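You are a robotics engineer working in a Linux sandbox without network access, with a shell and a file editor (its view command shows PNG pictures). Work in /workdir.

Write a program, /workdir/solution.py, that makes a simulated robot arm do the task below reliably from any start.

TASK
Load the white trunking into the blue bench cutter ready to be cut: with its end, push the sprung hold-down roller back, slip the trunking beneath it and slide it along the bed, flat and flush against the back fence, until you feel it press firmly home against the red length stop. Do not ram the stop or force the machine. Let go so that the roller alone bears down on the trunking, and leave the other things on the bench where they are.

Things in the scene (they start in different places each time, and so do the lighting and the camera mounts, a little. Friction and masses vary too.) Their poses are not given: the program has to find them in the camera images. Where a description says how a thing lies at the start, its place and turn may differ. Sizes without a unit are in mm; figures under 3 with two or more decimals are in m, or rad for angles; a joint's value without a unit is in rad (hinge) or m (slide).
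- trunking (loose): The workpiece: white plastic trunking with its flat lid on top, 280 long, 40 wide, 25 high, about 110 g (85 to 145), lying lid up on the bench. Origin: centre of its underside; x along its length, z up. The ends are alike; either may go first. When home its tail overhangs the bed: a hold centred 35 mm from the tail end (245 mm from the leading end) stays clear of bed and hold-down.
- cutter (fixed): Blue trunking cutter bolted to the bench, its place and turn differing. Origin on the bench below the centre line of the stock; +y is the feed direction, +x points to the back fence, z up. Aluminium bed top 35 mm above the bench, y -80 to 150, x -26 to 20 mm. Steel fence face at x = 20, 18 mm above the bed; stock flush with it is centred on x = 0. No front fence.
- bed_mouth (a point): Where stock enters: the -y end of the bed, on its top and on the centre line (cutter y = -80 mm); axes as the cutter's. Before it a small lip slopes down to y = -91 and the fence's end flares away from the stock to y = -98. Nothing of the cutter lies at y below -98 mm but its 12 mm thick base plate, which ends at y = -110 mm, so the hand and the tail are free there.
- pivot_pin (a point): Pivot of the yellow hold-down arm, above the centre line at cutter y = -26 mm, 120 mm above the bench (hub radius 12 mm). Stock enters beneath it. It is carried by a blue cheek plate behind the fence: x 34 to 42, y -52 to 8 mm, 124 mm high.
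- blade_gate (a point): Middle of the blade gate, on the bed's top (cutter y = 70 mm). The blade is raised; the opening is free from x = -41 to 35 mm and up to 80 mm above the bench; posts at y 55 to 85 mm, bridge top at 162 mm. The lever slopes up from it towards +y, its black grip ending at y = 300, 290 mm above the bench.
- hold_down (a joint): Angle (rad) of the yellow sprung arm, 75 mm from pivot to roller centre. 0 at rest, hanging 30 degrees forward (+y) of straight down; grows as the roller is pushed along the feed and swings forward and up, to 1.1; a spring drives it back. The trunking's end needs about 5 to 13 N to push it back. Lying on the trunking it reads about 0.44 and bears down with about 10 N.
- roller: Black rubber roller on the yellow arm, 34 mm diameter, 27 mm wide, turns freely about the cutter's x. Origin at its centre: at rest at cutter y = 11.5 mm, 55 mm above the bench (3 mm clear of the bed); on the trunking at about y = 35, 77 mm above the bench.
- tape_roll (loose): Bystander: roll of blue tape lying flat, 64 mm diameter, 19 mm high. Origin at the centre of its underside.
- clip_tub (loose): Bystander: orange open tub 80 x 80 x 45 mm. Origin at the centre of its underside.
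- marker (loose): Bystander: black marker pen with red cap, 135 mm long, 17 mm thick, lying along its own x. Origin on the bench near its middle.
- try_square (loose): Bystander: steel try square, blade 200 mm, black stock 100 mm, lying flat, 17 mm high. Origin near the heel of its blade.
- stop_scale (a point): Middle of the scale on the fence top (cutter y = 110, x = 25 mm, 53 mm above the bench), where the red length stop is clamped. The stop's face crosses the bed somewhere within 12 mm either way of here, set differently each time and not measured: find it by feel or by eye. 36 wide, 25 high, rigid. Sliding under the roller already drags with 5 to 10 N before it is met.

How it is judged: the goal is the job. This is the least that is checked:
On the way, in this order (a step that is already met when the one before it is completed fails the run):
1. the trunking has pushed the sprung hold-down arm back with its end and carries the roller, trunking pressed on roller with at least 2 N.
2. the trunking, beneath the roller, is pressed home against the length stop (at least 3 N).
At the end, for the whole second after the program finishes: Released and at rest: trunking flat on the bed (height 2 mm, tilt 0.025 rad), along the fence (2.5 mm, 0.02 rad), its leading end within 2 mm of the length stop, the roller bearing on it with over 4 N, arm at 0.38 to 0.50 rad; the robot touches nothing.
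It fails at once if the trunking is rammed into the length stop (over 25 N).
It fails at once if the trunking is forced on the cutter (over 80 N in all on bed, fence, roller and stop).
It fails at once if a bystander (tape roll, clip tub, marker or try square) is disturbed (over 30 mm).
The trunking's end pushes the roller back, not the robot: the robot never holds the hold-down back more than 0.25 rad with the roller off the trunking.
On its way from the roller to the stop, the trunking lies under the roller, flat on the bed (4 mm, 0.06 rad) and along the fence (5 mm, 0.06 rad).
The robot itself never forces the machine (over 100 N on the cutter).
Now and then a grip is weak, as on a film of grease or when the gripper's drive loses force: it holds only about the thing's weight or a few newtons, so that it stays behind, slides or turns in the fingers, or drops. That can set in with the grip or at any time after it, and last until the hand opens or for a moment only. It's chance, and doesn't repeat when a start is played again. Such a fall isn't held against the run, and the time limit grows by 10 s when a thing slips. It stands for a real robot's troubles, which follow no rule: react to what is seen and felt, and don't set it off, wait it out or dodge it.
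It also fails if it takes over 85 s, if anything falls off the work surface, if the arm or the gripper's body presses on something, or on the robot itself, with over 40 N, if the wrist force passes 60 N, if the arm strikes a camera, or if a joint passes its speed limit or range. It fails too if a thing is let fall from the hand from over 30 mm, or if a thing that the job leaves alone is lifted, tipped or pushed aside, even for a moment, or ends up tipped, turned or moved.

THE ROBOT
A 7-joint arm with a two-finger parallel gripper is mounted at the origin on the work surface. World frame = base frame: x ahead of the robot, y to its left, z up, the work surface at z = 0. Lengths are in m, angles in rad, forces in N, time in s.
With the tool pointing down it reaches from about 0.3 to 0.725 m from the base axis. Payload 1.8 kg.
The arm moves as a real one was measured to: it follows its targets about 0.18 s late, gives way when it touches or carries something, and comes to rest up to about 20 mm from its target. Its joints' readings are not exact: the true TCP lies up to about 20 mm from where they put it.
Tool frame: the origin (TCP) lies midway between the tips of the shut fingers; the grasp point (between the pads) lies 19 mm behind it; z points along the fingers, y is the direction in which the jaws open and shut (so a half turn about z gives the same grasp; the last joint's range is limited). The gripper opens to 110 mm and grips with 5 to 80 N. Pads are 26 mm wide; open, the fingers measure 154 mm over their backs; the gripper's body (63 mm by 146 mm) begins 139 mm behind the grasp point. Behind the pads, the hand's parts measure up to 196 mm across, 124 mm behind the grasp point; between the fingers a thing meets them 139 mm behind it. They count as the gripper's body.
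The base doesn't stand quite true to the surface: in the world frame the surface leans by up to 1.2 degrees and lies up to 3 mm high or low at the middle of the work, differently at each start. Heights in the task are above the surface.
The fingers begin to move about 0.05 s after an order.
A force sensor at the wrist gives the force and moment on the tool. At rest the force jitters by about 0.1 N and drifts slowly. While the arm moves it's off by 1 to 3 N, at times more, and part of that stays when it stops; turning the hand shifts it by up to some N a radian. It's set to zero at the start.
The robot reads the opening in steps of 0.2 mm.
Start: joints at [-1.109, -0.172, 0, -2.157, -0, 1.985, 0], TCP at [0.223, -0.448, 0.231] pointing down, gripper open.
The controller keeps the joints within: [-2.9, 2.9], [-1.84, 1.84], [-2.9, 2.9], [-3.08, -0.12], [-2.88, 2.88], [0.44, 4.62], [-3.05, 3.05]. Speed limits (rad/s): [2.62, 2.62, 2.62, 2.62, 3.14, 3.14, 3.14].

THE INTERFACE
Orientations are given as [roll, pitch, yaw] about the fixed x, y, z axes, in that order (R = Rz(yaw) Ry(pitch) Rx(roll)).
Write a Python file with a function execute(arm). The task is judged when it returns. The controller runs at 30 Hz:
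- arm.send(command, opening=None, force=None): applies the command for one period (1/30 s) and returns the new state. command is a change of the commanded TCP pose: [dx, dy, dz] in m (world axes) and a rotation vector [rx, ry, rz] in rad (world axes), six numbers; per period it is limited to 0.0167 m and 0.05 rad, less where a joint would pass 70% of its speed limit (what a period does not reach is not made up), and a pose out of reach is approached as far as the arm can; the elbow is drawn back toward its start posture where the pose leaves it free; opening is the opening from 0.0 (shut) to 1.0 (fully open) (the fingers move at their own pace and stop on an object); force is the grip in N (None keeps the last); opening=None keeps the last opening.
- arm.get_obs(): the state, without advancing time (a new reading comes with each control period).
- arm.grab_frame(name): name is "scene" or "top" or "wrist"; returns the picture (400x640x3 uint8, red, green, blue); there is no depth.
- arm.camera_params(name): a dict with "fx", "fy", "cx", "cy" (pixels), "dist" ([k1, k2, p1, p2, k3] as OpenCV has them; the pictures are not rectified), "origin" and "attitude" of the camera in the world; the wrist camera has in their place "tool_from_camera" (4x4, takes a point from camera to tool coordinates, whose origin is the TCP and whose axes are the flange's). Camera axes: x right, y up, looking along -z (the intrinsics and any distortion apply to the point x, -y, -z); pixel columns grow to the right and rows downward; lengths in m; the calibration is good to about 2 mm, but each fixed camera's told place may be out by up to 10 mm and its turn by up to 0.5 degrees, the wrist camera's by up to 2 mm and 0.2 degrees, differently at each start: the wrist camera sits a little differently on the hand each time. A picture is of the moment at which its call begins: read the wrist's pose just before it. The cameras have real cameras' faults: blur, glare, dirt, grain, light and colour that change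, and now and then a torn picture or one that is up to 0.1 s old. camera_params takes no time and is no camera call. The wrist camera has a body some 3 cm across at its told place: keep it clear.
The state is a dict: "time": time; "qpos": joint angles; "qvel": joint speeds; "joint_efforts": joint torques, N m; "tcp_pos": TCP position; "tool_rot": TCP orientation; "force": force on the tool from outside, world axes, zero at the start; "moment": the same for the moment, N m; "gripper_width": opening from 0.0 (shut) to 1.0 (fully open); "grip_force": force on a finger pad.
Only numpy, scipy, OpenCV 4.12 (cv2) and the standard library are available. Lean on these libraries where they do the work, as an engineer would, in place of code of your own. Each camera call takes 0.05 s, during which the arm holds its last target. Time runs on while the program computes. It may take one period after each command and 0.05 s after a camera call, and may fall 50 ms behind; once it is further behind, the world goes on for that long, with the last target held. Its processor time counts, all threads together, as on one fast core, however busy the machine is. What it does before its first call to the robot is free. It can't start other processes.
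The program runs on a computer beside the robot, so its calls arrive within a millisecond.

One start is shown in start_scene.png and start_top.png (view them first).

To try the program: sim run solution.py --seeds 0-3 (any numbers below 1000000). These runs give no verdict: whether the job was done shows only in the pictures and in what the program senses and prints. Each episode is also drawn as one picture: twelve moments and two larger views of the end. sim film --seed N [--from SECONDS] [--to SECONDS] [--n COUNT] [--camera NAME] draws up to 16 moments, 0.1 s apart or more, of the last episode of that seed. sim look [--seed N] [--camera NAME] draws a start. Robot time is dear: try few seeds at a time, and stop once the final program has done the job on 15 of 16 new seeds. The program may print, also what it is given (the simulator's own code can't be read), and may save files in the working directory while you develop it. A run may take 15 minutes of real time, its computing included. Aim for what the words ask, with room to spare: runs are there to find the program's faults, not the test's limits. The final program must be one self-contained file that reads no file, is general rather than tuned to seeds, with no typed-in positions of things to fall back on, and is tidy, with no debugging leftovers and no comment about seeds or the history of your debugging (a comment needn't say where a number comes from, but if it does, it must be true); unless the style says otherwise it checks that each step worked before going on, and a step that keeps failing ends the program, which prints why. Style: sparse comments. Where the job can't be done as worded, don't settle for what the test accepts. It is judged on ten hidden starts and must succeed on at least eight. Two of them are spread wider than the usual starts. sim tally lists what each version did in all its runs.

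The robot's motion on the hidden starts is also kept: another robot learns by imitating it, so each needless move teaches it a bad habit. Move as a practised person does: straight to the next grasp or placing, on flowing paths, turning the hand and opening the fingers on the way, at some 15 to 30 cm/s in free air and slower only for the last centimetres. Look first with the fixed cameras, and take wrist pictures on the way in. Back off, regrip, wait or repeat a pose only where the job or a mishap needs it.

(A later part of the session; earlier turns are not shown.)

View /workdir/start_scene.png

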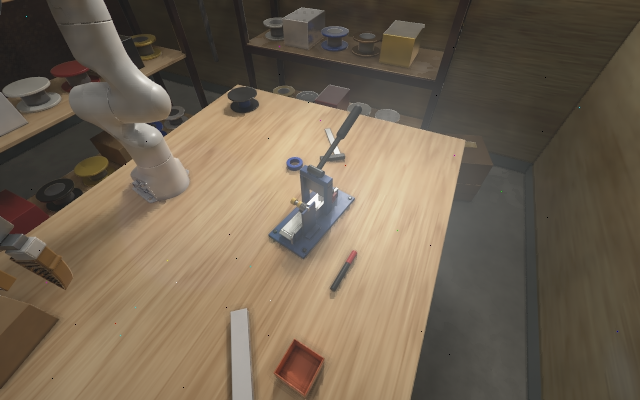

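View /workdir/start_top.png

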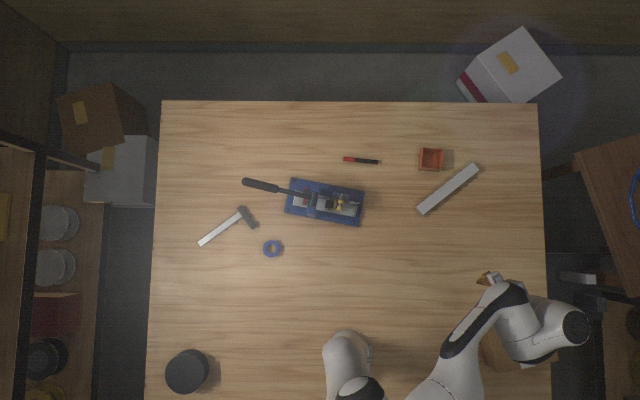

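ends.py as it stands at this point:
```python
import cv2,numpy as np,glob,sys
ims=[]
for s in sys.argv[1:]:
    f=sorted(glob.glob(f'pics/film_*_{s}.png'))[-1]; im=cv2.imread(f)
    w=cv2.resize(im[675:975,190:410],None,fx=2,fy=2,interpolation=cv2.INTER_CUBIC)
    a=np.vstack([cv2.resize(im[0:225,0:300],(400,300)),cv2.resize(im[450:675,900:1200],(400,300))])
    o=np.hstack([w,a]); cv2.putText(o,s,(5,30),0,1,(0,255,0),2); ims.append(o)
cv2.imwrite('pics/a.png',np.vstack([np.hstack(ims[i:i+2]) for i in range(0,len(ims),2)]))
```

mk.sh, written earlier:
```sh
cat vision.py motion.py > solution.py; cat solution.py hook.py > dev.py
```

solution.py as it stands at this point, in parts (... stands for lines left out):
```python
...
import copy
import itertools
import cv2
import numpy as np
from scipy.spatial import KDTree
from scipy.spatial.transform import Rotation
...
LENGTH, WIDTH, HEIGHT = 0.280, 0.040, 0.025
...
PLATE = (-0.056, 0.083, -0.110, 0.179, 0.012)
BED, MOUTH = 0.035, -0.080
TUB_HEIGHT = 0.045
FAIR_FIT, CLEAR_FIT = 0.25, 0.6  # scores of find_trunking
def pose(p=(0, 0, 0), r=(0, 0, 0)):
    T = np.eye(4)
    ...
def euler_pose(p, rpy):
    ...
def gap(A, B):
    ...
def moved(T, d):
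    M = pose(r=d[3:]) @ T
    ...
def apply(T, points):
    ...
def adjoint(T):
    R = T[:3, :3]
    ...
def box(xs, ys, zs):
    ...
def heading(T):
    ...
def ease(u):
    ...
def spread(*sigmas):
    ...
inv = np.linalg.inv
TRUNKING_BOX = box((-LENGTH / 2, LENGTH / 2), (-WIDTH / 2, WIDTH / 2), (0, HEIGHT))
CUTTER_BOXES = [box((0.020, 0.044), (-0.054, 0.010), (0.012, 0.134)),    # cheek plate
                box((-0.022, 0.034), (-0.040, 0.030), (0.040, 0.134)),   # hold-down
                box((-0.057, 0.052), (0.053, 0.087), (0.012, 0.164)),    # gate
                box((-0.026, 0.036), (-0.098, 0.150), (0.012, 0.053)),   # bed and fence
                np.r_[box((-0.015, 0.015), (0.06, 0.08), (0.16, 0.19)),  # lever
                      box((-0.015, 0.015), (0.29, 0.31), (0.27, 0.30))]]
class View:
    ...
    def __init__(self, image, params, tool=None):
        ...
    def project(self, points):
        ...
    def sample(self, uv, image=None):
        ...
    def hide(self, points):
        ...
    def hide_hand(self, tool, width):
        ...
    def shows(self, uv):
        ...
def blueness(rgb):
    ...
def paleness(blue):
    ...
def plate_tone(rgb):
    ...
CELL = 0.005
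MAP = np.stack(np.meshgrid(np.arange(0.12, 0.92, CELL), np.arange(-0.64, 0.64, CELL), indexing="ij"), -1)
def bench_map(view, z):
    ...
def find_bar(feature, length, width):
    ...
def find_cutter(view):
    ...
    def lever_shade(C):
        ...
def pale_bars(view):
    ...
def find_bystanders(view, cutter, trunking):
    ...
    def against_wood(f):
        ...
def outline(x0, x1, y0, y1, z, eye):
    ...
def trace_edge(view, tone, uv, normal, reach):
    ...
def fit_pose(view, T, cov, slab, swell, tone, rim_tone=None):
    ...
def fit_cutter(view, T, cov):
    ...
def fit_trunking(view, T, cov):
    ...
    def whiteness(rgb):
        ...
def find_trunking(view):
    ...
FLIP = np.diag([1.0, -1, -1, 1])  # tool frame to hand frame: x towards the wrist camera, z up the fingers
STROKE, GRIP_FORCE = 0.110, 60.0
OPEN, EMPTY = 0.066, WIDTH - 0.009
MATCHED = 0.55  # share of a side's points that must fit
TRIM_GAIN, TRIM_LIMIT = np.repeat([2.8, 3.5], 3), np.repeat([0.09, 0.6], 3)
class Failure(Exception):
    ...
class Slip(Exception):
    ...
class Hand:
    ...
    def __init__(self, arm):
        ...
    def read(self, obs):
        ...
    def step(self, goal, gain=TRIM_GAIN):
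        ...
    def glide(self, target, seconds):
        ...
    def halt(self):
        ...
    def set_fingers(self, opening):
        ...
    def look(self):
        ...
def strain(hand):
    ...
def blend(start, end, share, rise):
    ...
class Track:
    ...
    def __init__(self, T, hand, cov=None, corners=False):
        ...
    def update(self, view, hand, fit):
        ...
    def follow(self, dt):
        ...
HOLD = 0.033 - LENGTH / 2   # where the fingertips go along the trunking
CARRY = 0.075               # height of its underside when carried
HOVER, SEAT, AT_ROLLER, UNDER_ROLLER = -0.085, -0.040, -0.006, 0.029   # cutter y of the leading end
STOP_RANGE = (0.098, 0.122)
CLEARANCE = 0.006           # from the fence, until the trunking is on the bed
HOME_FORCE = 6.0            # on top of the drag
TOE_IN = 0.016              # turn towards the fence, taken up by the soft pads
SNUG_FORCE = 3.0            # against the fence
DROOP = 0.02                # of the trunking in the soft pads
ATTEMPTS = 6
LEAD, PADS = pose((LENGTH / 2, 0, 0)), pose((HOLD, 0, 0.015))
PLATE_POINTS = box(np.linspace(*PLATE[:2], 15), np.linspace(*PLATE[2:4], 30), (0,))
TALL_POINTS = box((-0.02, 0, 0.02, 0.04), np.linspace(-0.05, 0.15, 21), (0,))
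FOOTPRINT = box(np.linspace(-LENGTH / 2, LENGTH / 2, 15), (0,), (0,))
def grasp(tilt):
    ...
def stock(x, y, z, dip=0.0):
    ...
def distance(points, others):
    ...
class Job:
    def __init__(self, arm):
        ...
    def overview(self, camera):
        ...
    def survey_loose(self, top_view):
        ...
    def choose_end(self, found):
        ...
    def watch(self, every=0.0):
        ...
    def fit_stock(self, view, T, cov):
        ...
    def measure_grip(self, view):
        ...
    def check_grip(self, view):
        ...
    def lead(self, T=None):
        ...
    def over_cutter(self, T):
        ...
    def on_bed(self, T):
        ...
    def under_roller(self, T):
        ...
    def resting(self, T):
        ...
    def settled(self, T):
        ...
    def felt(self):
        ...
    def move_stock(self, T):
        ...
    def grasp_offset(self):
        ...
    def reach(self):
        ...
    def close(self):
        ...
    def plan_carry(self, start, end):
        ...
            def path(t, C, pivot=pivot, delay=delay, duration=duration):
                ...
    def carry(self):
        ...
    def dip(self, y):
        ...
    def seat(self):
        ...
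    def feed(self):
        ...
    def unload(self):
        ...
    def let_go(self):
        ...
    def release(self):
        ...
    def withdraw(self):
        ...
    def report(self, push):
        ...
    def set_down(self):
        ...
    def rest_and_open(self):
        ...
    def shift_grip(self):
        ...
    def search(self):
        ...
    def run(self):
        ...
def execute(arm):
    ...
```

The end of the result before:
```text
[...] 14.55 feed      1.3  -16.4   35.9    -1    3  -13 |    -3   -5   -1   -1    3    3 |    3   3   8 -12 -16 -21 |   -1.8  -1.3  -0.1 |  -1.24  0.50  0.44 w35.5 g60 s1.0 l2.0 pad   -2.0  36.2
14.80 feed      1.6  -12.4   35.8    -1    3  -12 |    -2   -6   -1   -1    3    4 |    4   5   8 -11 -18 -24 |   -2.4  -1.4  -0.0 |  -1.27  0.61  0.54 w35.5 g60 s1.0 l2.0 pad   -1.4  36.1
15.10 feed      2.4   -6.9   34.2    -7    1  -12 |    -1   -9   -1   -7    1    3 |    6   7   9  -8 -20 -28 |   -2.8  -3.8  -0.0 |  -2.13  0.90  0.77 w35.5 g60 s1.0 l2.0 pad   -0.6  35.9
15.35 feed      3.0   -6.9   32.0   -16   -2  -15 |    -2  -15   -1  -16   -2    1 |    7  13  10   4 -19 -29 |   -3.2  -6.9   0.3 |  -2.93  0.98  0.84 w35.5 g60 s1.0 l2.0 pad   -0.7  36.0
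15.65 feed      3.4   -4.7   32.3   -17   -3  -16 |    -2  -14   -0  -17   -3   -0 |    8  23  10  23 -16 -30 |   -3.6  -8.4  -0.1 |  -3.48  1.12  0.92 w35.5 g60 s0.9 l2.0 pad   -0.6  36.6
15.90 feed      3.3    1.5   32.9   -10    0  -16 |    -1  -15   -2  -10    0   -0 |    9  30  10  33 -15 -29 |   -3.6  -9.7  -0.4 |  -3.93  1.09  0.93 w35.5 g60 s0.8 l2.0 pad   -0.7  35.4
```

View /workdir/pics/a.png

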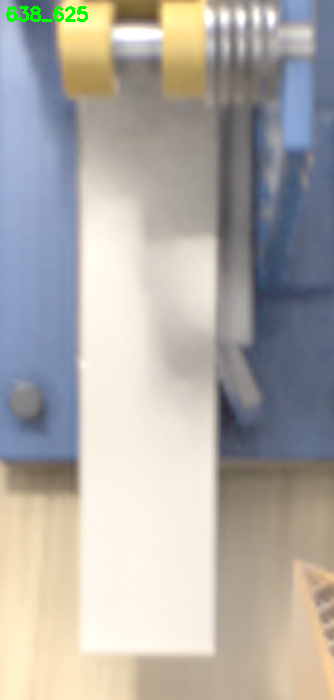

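```bash
cd /workdir && cat > side.py <<'E'
from solution import *; import pickle,sys,glob
for f in sorted(glob.glob('d/run_*')):
  D=pickle.load(open(f,'rb')); L=D['L']; i0=max(i for i,l in enumerate(L) if l['ph']=='feed' and L[i-1]['ph']!='feed'); s=[l for l in L[i0:] if l['ph']=='feed']
  M0=np.mean([l['o']['moment'] for l in L[i0-12:i0]],0); A=[]
  for l in s:
    C=l['C'];R=C[:3,:3]; T=inv(C)@l['pose']@l['held']; F=(l['o']['force']-l['tare'])@R; M=(l['o']['moment']-M0)@R
    sen=apply(inv(C)@l['pose'],(0,0,-.30)); y=(T@LEAD)[1,3]
    # Fx = -(n+m); Mz = n*(y-sy)+m*(MOUTH-sy)
    n,m=np.linalg.solve([[1,1],[y-sen[1],MOUTH-sen[1]]],[-F[0],M[2]])
    A.append((y*1e3,F[0],n,m,l['loc']['side']*1e3,(T@PADS)[0,3]*1e3))
  A=np.array(A); o=''
  for y in (15,45,70,90,200):
    k=abs(A[:,0]-min(y,A[:,0].max()))<6; o+=' | %3.0f F%4.1f n%4.1f m%4.1f s%4.1f p%4.1f'%tuple(A[k].mean(0))
  print(f[6:13],o)
E
python3 side.py; python3 an.py 638_625 v 4.5 6 1
```

```text
395_612  |  14 F-3.5 n 7.2 m-3.7 s 0.9 p 0.9 |  45 F-3.0 n 6.6 m-3.5 s 0.7 p 1.5 |  68 F-2.8 n 6.5 m-3.6 s 0.8 p 0.8 |  90 F-2.6 n 5.3 m-2.7 s 0.9 p 0.1 | 110 F-2.6 n 4.7 m-2.1 s 1.0 p-0.2
580_604  |  15 F-4.1 n 6.5 m-2.4 s 0.9 p 0.2 |  45 F-3.9 n 5.6 m-1.6 s 0.4 p 0.7 |  69 F-3.8 n 6.8 m-3.0 s-0.2 p 0.5 |  91 F-3.0 n 6.5 m-3.5 s-0.4 p 0.1 | 100 F-2.6 n 6.2 m-3.6 s-0.3 p-0.5
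591_687  |  14 F-2.1 n 7.7 m-5.5 s 1.0 p 0.5 |  45 F-2.2 n 6.4 m-4.2 s 1.0 p 0.9 |  69 F-2.6 n 7.5 m-4.9 s 1.0 p 0.5 |  91 F-2.6 n 7.5 m-4.9 s 1.0 p 0.8 | 102 F-3.0 n 8.4 m-5.4 s 1.0 p 0.7
638_625  |  13 F-4.6 n 9.3 m-4.7 s 0.3 p-0.2 |  47 F-5.0 n 8.0 m-3.1 s-0.6 p-0.1 |  69 F-3.8 n 6.9 m-3.1 s-1.5 p 0.0 |  92 F-2.6 n 5.2 m-2.6 s-1.6 p-0.2 | 103 F-2.1 n 4.5 m-2.4 s-0.9 p-0.7
 4.52  T  -106.0   -2.6    9.2   274    -7 m 1.0 0.0 1.0 1.0 | C   635.1   89.1   30.6   -4    8  115 m 1.0 1.0 0.0 1.0
 4.70  T  -106.0   -2.6    9.2   279    -7 m 1.0 0.0 1.0 1.0 | C   634.7   88.0   29.3   -7    9  115 m 1.0 1.0 0.0 1.0
 4.88  T  -106.0   -2.6    9.2   281    -6 m 1.0 0.0 1.0 1.0 | C   633.3   86.9   27.7  -14   11  115 m 1.0 1.0 0.0 1.0
 5.07  T  -106.2   -2.6    9.2   282    -6 m 1.0 0.0 1.0 1.0 | C   631.7   85.7   26.4  -15   14  117 m 1.0 0.0 0.0 1.0
 5.25  T  -106.2   -2.7    9.2   286    -6 m 1.0 0.0 1.0 1.0 | C   631.7   84.5   25.2  -16   15  118 m 1.0 0.0 0.0 1.0
 5.33  T  -105.8   -2.6    9.3   357    -4 m 1.0 0.0 1.0 1.0 | C   631.4   84.0   24.7  -16   15  118 m 1.0 0.0 0.0 1.0
 5.52  T  -105.6   -2.7    9.4   423    -1 m 1.0 0.0 1.0 1.0 | C   630.9   83.6   24.0  -17   15  118 m 1.0 0.0 0.0 1.0
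 5.60  T  -105.7   -2.7    9.4   410    -0 m 1.0 0.0 1.0 1.0
 5.65  T  -105.6   -2.7    9.4   426     0 m 1.0 0.0 1.0 1.0
```

```bash
cd /workdir && sed -i 's/^SNUG_FORCE = 3.0 /SNUG_FORCE = 5.5 /' motion.py && sh mk.sh && md5sum solution.py; sim run solution.py --seeds 300-307 | sed 's/ (forces smoothed.*limit)//' | grep -v "printed\|drawn"; python3 ends.py $(seq 300 307)
```

View /workdir/pics/a.png

```text
1834455c3b5b261340bed3378e99863e  solution.py
seed 300: ran (17.7 s, 0.08 s of it while the program computed)
  peaks: {'wrist_N': 18.02, 'joint_speed': 0.58}
    The trunking was pressed home with 16 N.
    It lies with its end at 116 mm, -0.5 mm off the fence and turned by -0.004 rad.
seed 301: ran (16.45 s, 0.07 s of it while the program computed)
  peaks: {'wrist_N': 15.88, 'joint_speed': 0.49}
    The trunking was pressed home with 13 N.
    It lies with its end at 117 mm, -0.3 mm off the fence and turned by -0.007 rad.
seed 302: ran (16.37 s, 0.09 s of it while the program computed)
  peaks: {'wrist_N': 14.96, 'joint_speed': 0.54}
    The trunking was pressed home with 14 N.
    It lies with its end at 101 mm, -1.1 mm off the fence and turned by -0.011 rad.
seed 303: ran (15.77 s, 0.08 s of it while the program computed)
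  peaks: {'wrist_N': 15.57, 'joint_speed': 0.5}
    The trunking was pressed home with 14 N.
    It lies with its end at 116 mm, -1.1 mm off the fence and turned by -0.003 rad.
seed 304: ran (16.4 s, 0.13 s of it while the program computed)
  peaks: {'wrist_N': 16.29, 'joint_speed': 0.44}
    The trunking was pressed home with 15 N.
    It lies with its end at 103 mm, -1.2 mm off the fence and turned by -0.011 rad.
seed 305: ran (19.13 s, 0.08 s of it while the program computed)
  peaks: {'wrist_N': 15.37, 'joint_speed': 0.4}
    Gripping the trunking again: it left the fingers.
    The trunking was pressed home with 13 N.
    It lies with its end at 99 mm, -0.5 mm off the fence and turned by -0.005 rad.
seed 306: ran (15.82 s, 0.08 s of it while the program computed)
  peaks: {'wrist_N': 19.51, 'joint_speed': 0.55}
    The trunking was pressed home with 17 N.
    It lies with its end at 106 mm, 0.1 mm off the fence and turned by -0.005 rad.
seed 307: ran (18.57 s, 0.07 s of it while the program computed)
  peaks: {'wrist_N': 20.73, 'joint_speed': 0.46}
    The trunking was pressed home with 19 N.
    It lies with its end at 101 mm, -0.3 mm off the fence and turned by -0.002 rad.
8 run
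```

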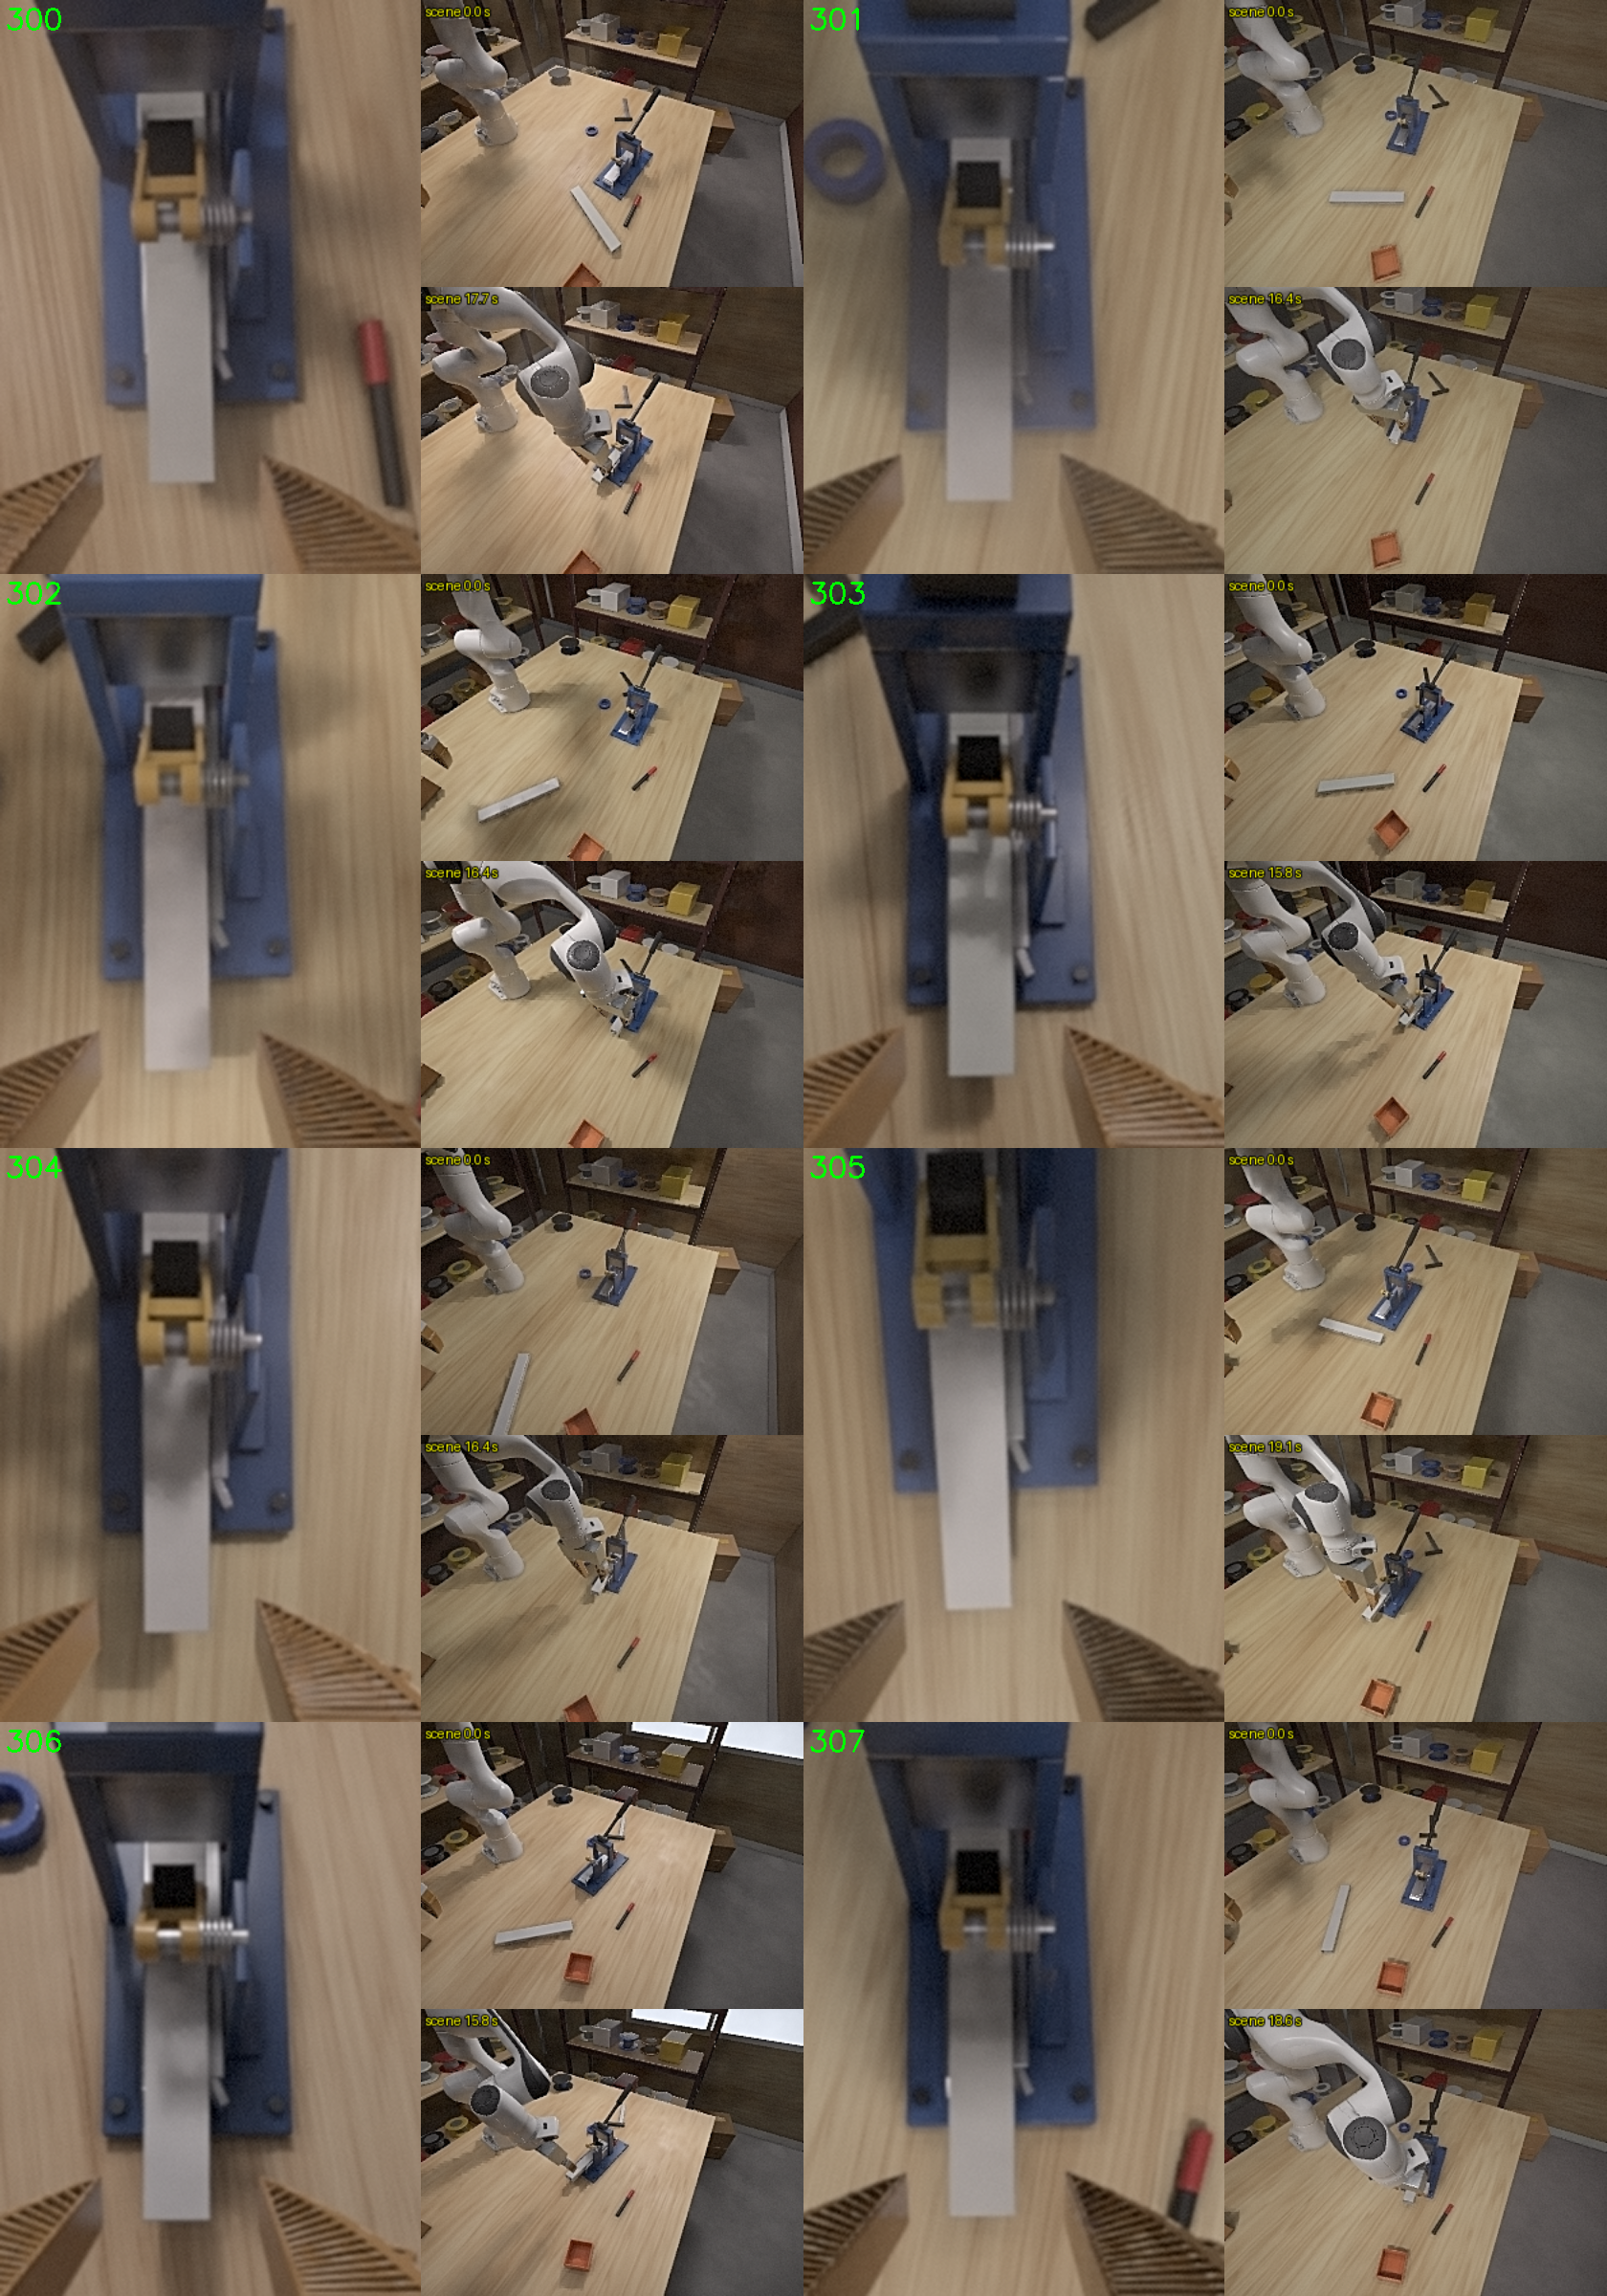

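```bash
cd /workdir && sim run solution.py --seeds 308-315 | sed 's/ (forces smoothed.*limit)//' | grep -v "printed\|drawn"; python3 ends.py $(seq 308 315)
```

View /workdir/pics/a.png

```text
seed 308: ran (17.09 s, 0.07 s of it while the program computed)
  peaks: {'wrist_N': 15.54, 'joint_speed': 0.45}
    The trunking was pressed home with 13 N.
    It lies with its end at 101 mm, -0.0 mm off the fence and turned by -0.006 rad.
seed 309: ran (16.62 s, 0.07 s of it while the program computed)
  peaks: {'wrist_N': 20.12, 'joint_speed': 0.45}
    The trunking was pressed home with 18 N.
    It lies with its end at 103 mm, -0.3 mm off the fence and turned by -0.007 rad.
seed 310: ran (17.59 s, 0.07 s of it while the program computed)
  peaks: {'wrist_N': 17.15, 'joint_speed': 0.41}
    The trunking was pressed home with 14 N.
    It lies with its end at 117 mm, -2.0 mm off the fence and turned by -0.019 rad.
seed 311: ran (15.27 s, 0.1 s of it while the program computed)
  peaks: {'wrist_N': 16.56, 'joint_speed': 0.46}
    The trunking was pressed home with 15 N.
    It lies with its end at 100 mm, -1.1 mm off the fence and turned by -0.005 rad.
seed 312: ran (15.89 s, 0.07 s of it while the program computed)
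  peaks: {'wrist_N': 18.42, 'joint_speed': 0.46}
    The trunking was pressed home with 16 N.
    It lies with its end at 111 mm, -0.6 mm off the fence and turned by -0.012 rad.
seed 313: ran (16.93 s, 0.15 s of it while the program computed)
  peaks: {'wrist_N': 16.43, 'joint_speed': 0.46}
    The trunking was pressed home with 13 N.
    It lies with its end at 111 mm, -0.7 mm off the fence and turned by -0.010 rad.
seed 314: ran (16.19 s, 0.16 s of it while the program computed)
  peaks: {'wrist_N': 15.09, 'joint_speed': 0.5}
    The trunking was pressed home with 13 N.
    It lies with its end at 100 mm, -0.4 mm off the fence and turned by -0.003 rad.
seed 315: ran (17.45 s, 0.15 s of it while the program computed)
  peaks: {'wrist_N': 21.26, 'joint_speed': 0.4}
    The trunking was pressed home with 20 N.
    It lies with its end at 122 mm, -0.8 mm off the fence and turned by -0.001 rad.
8 run
```

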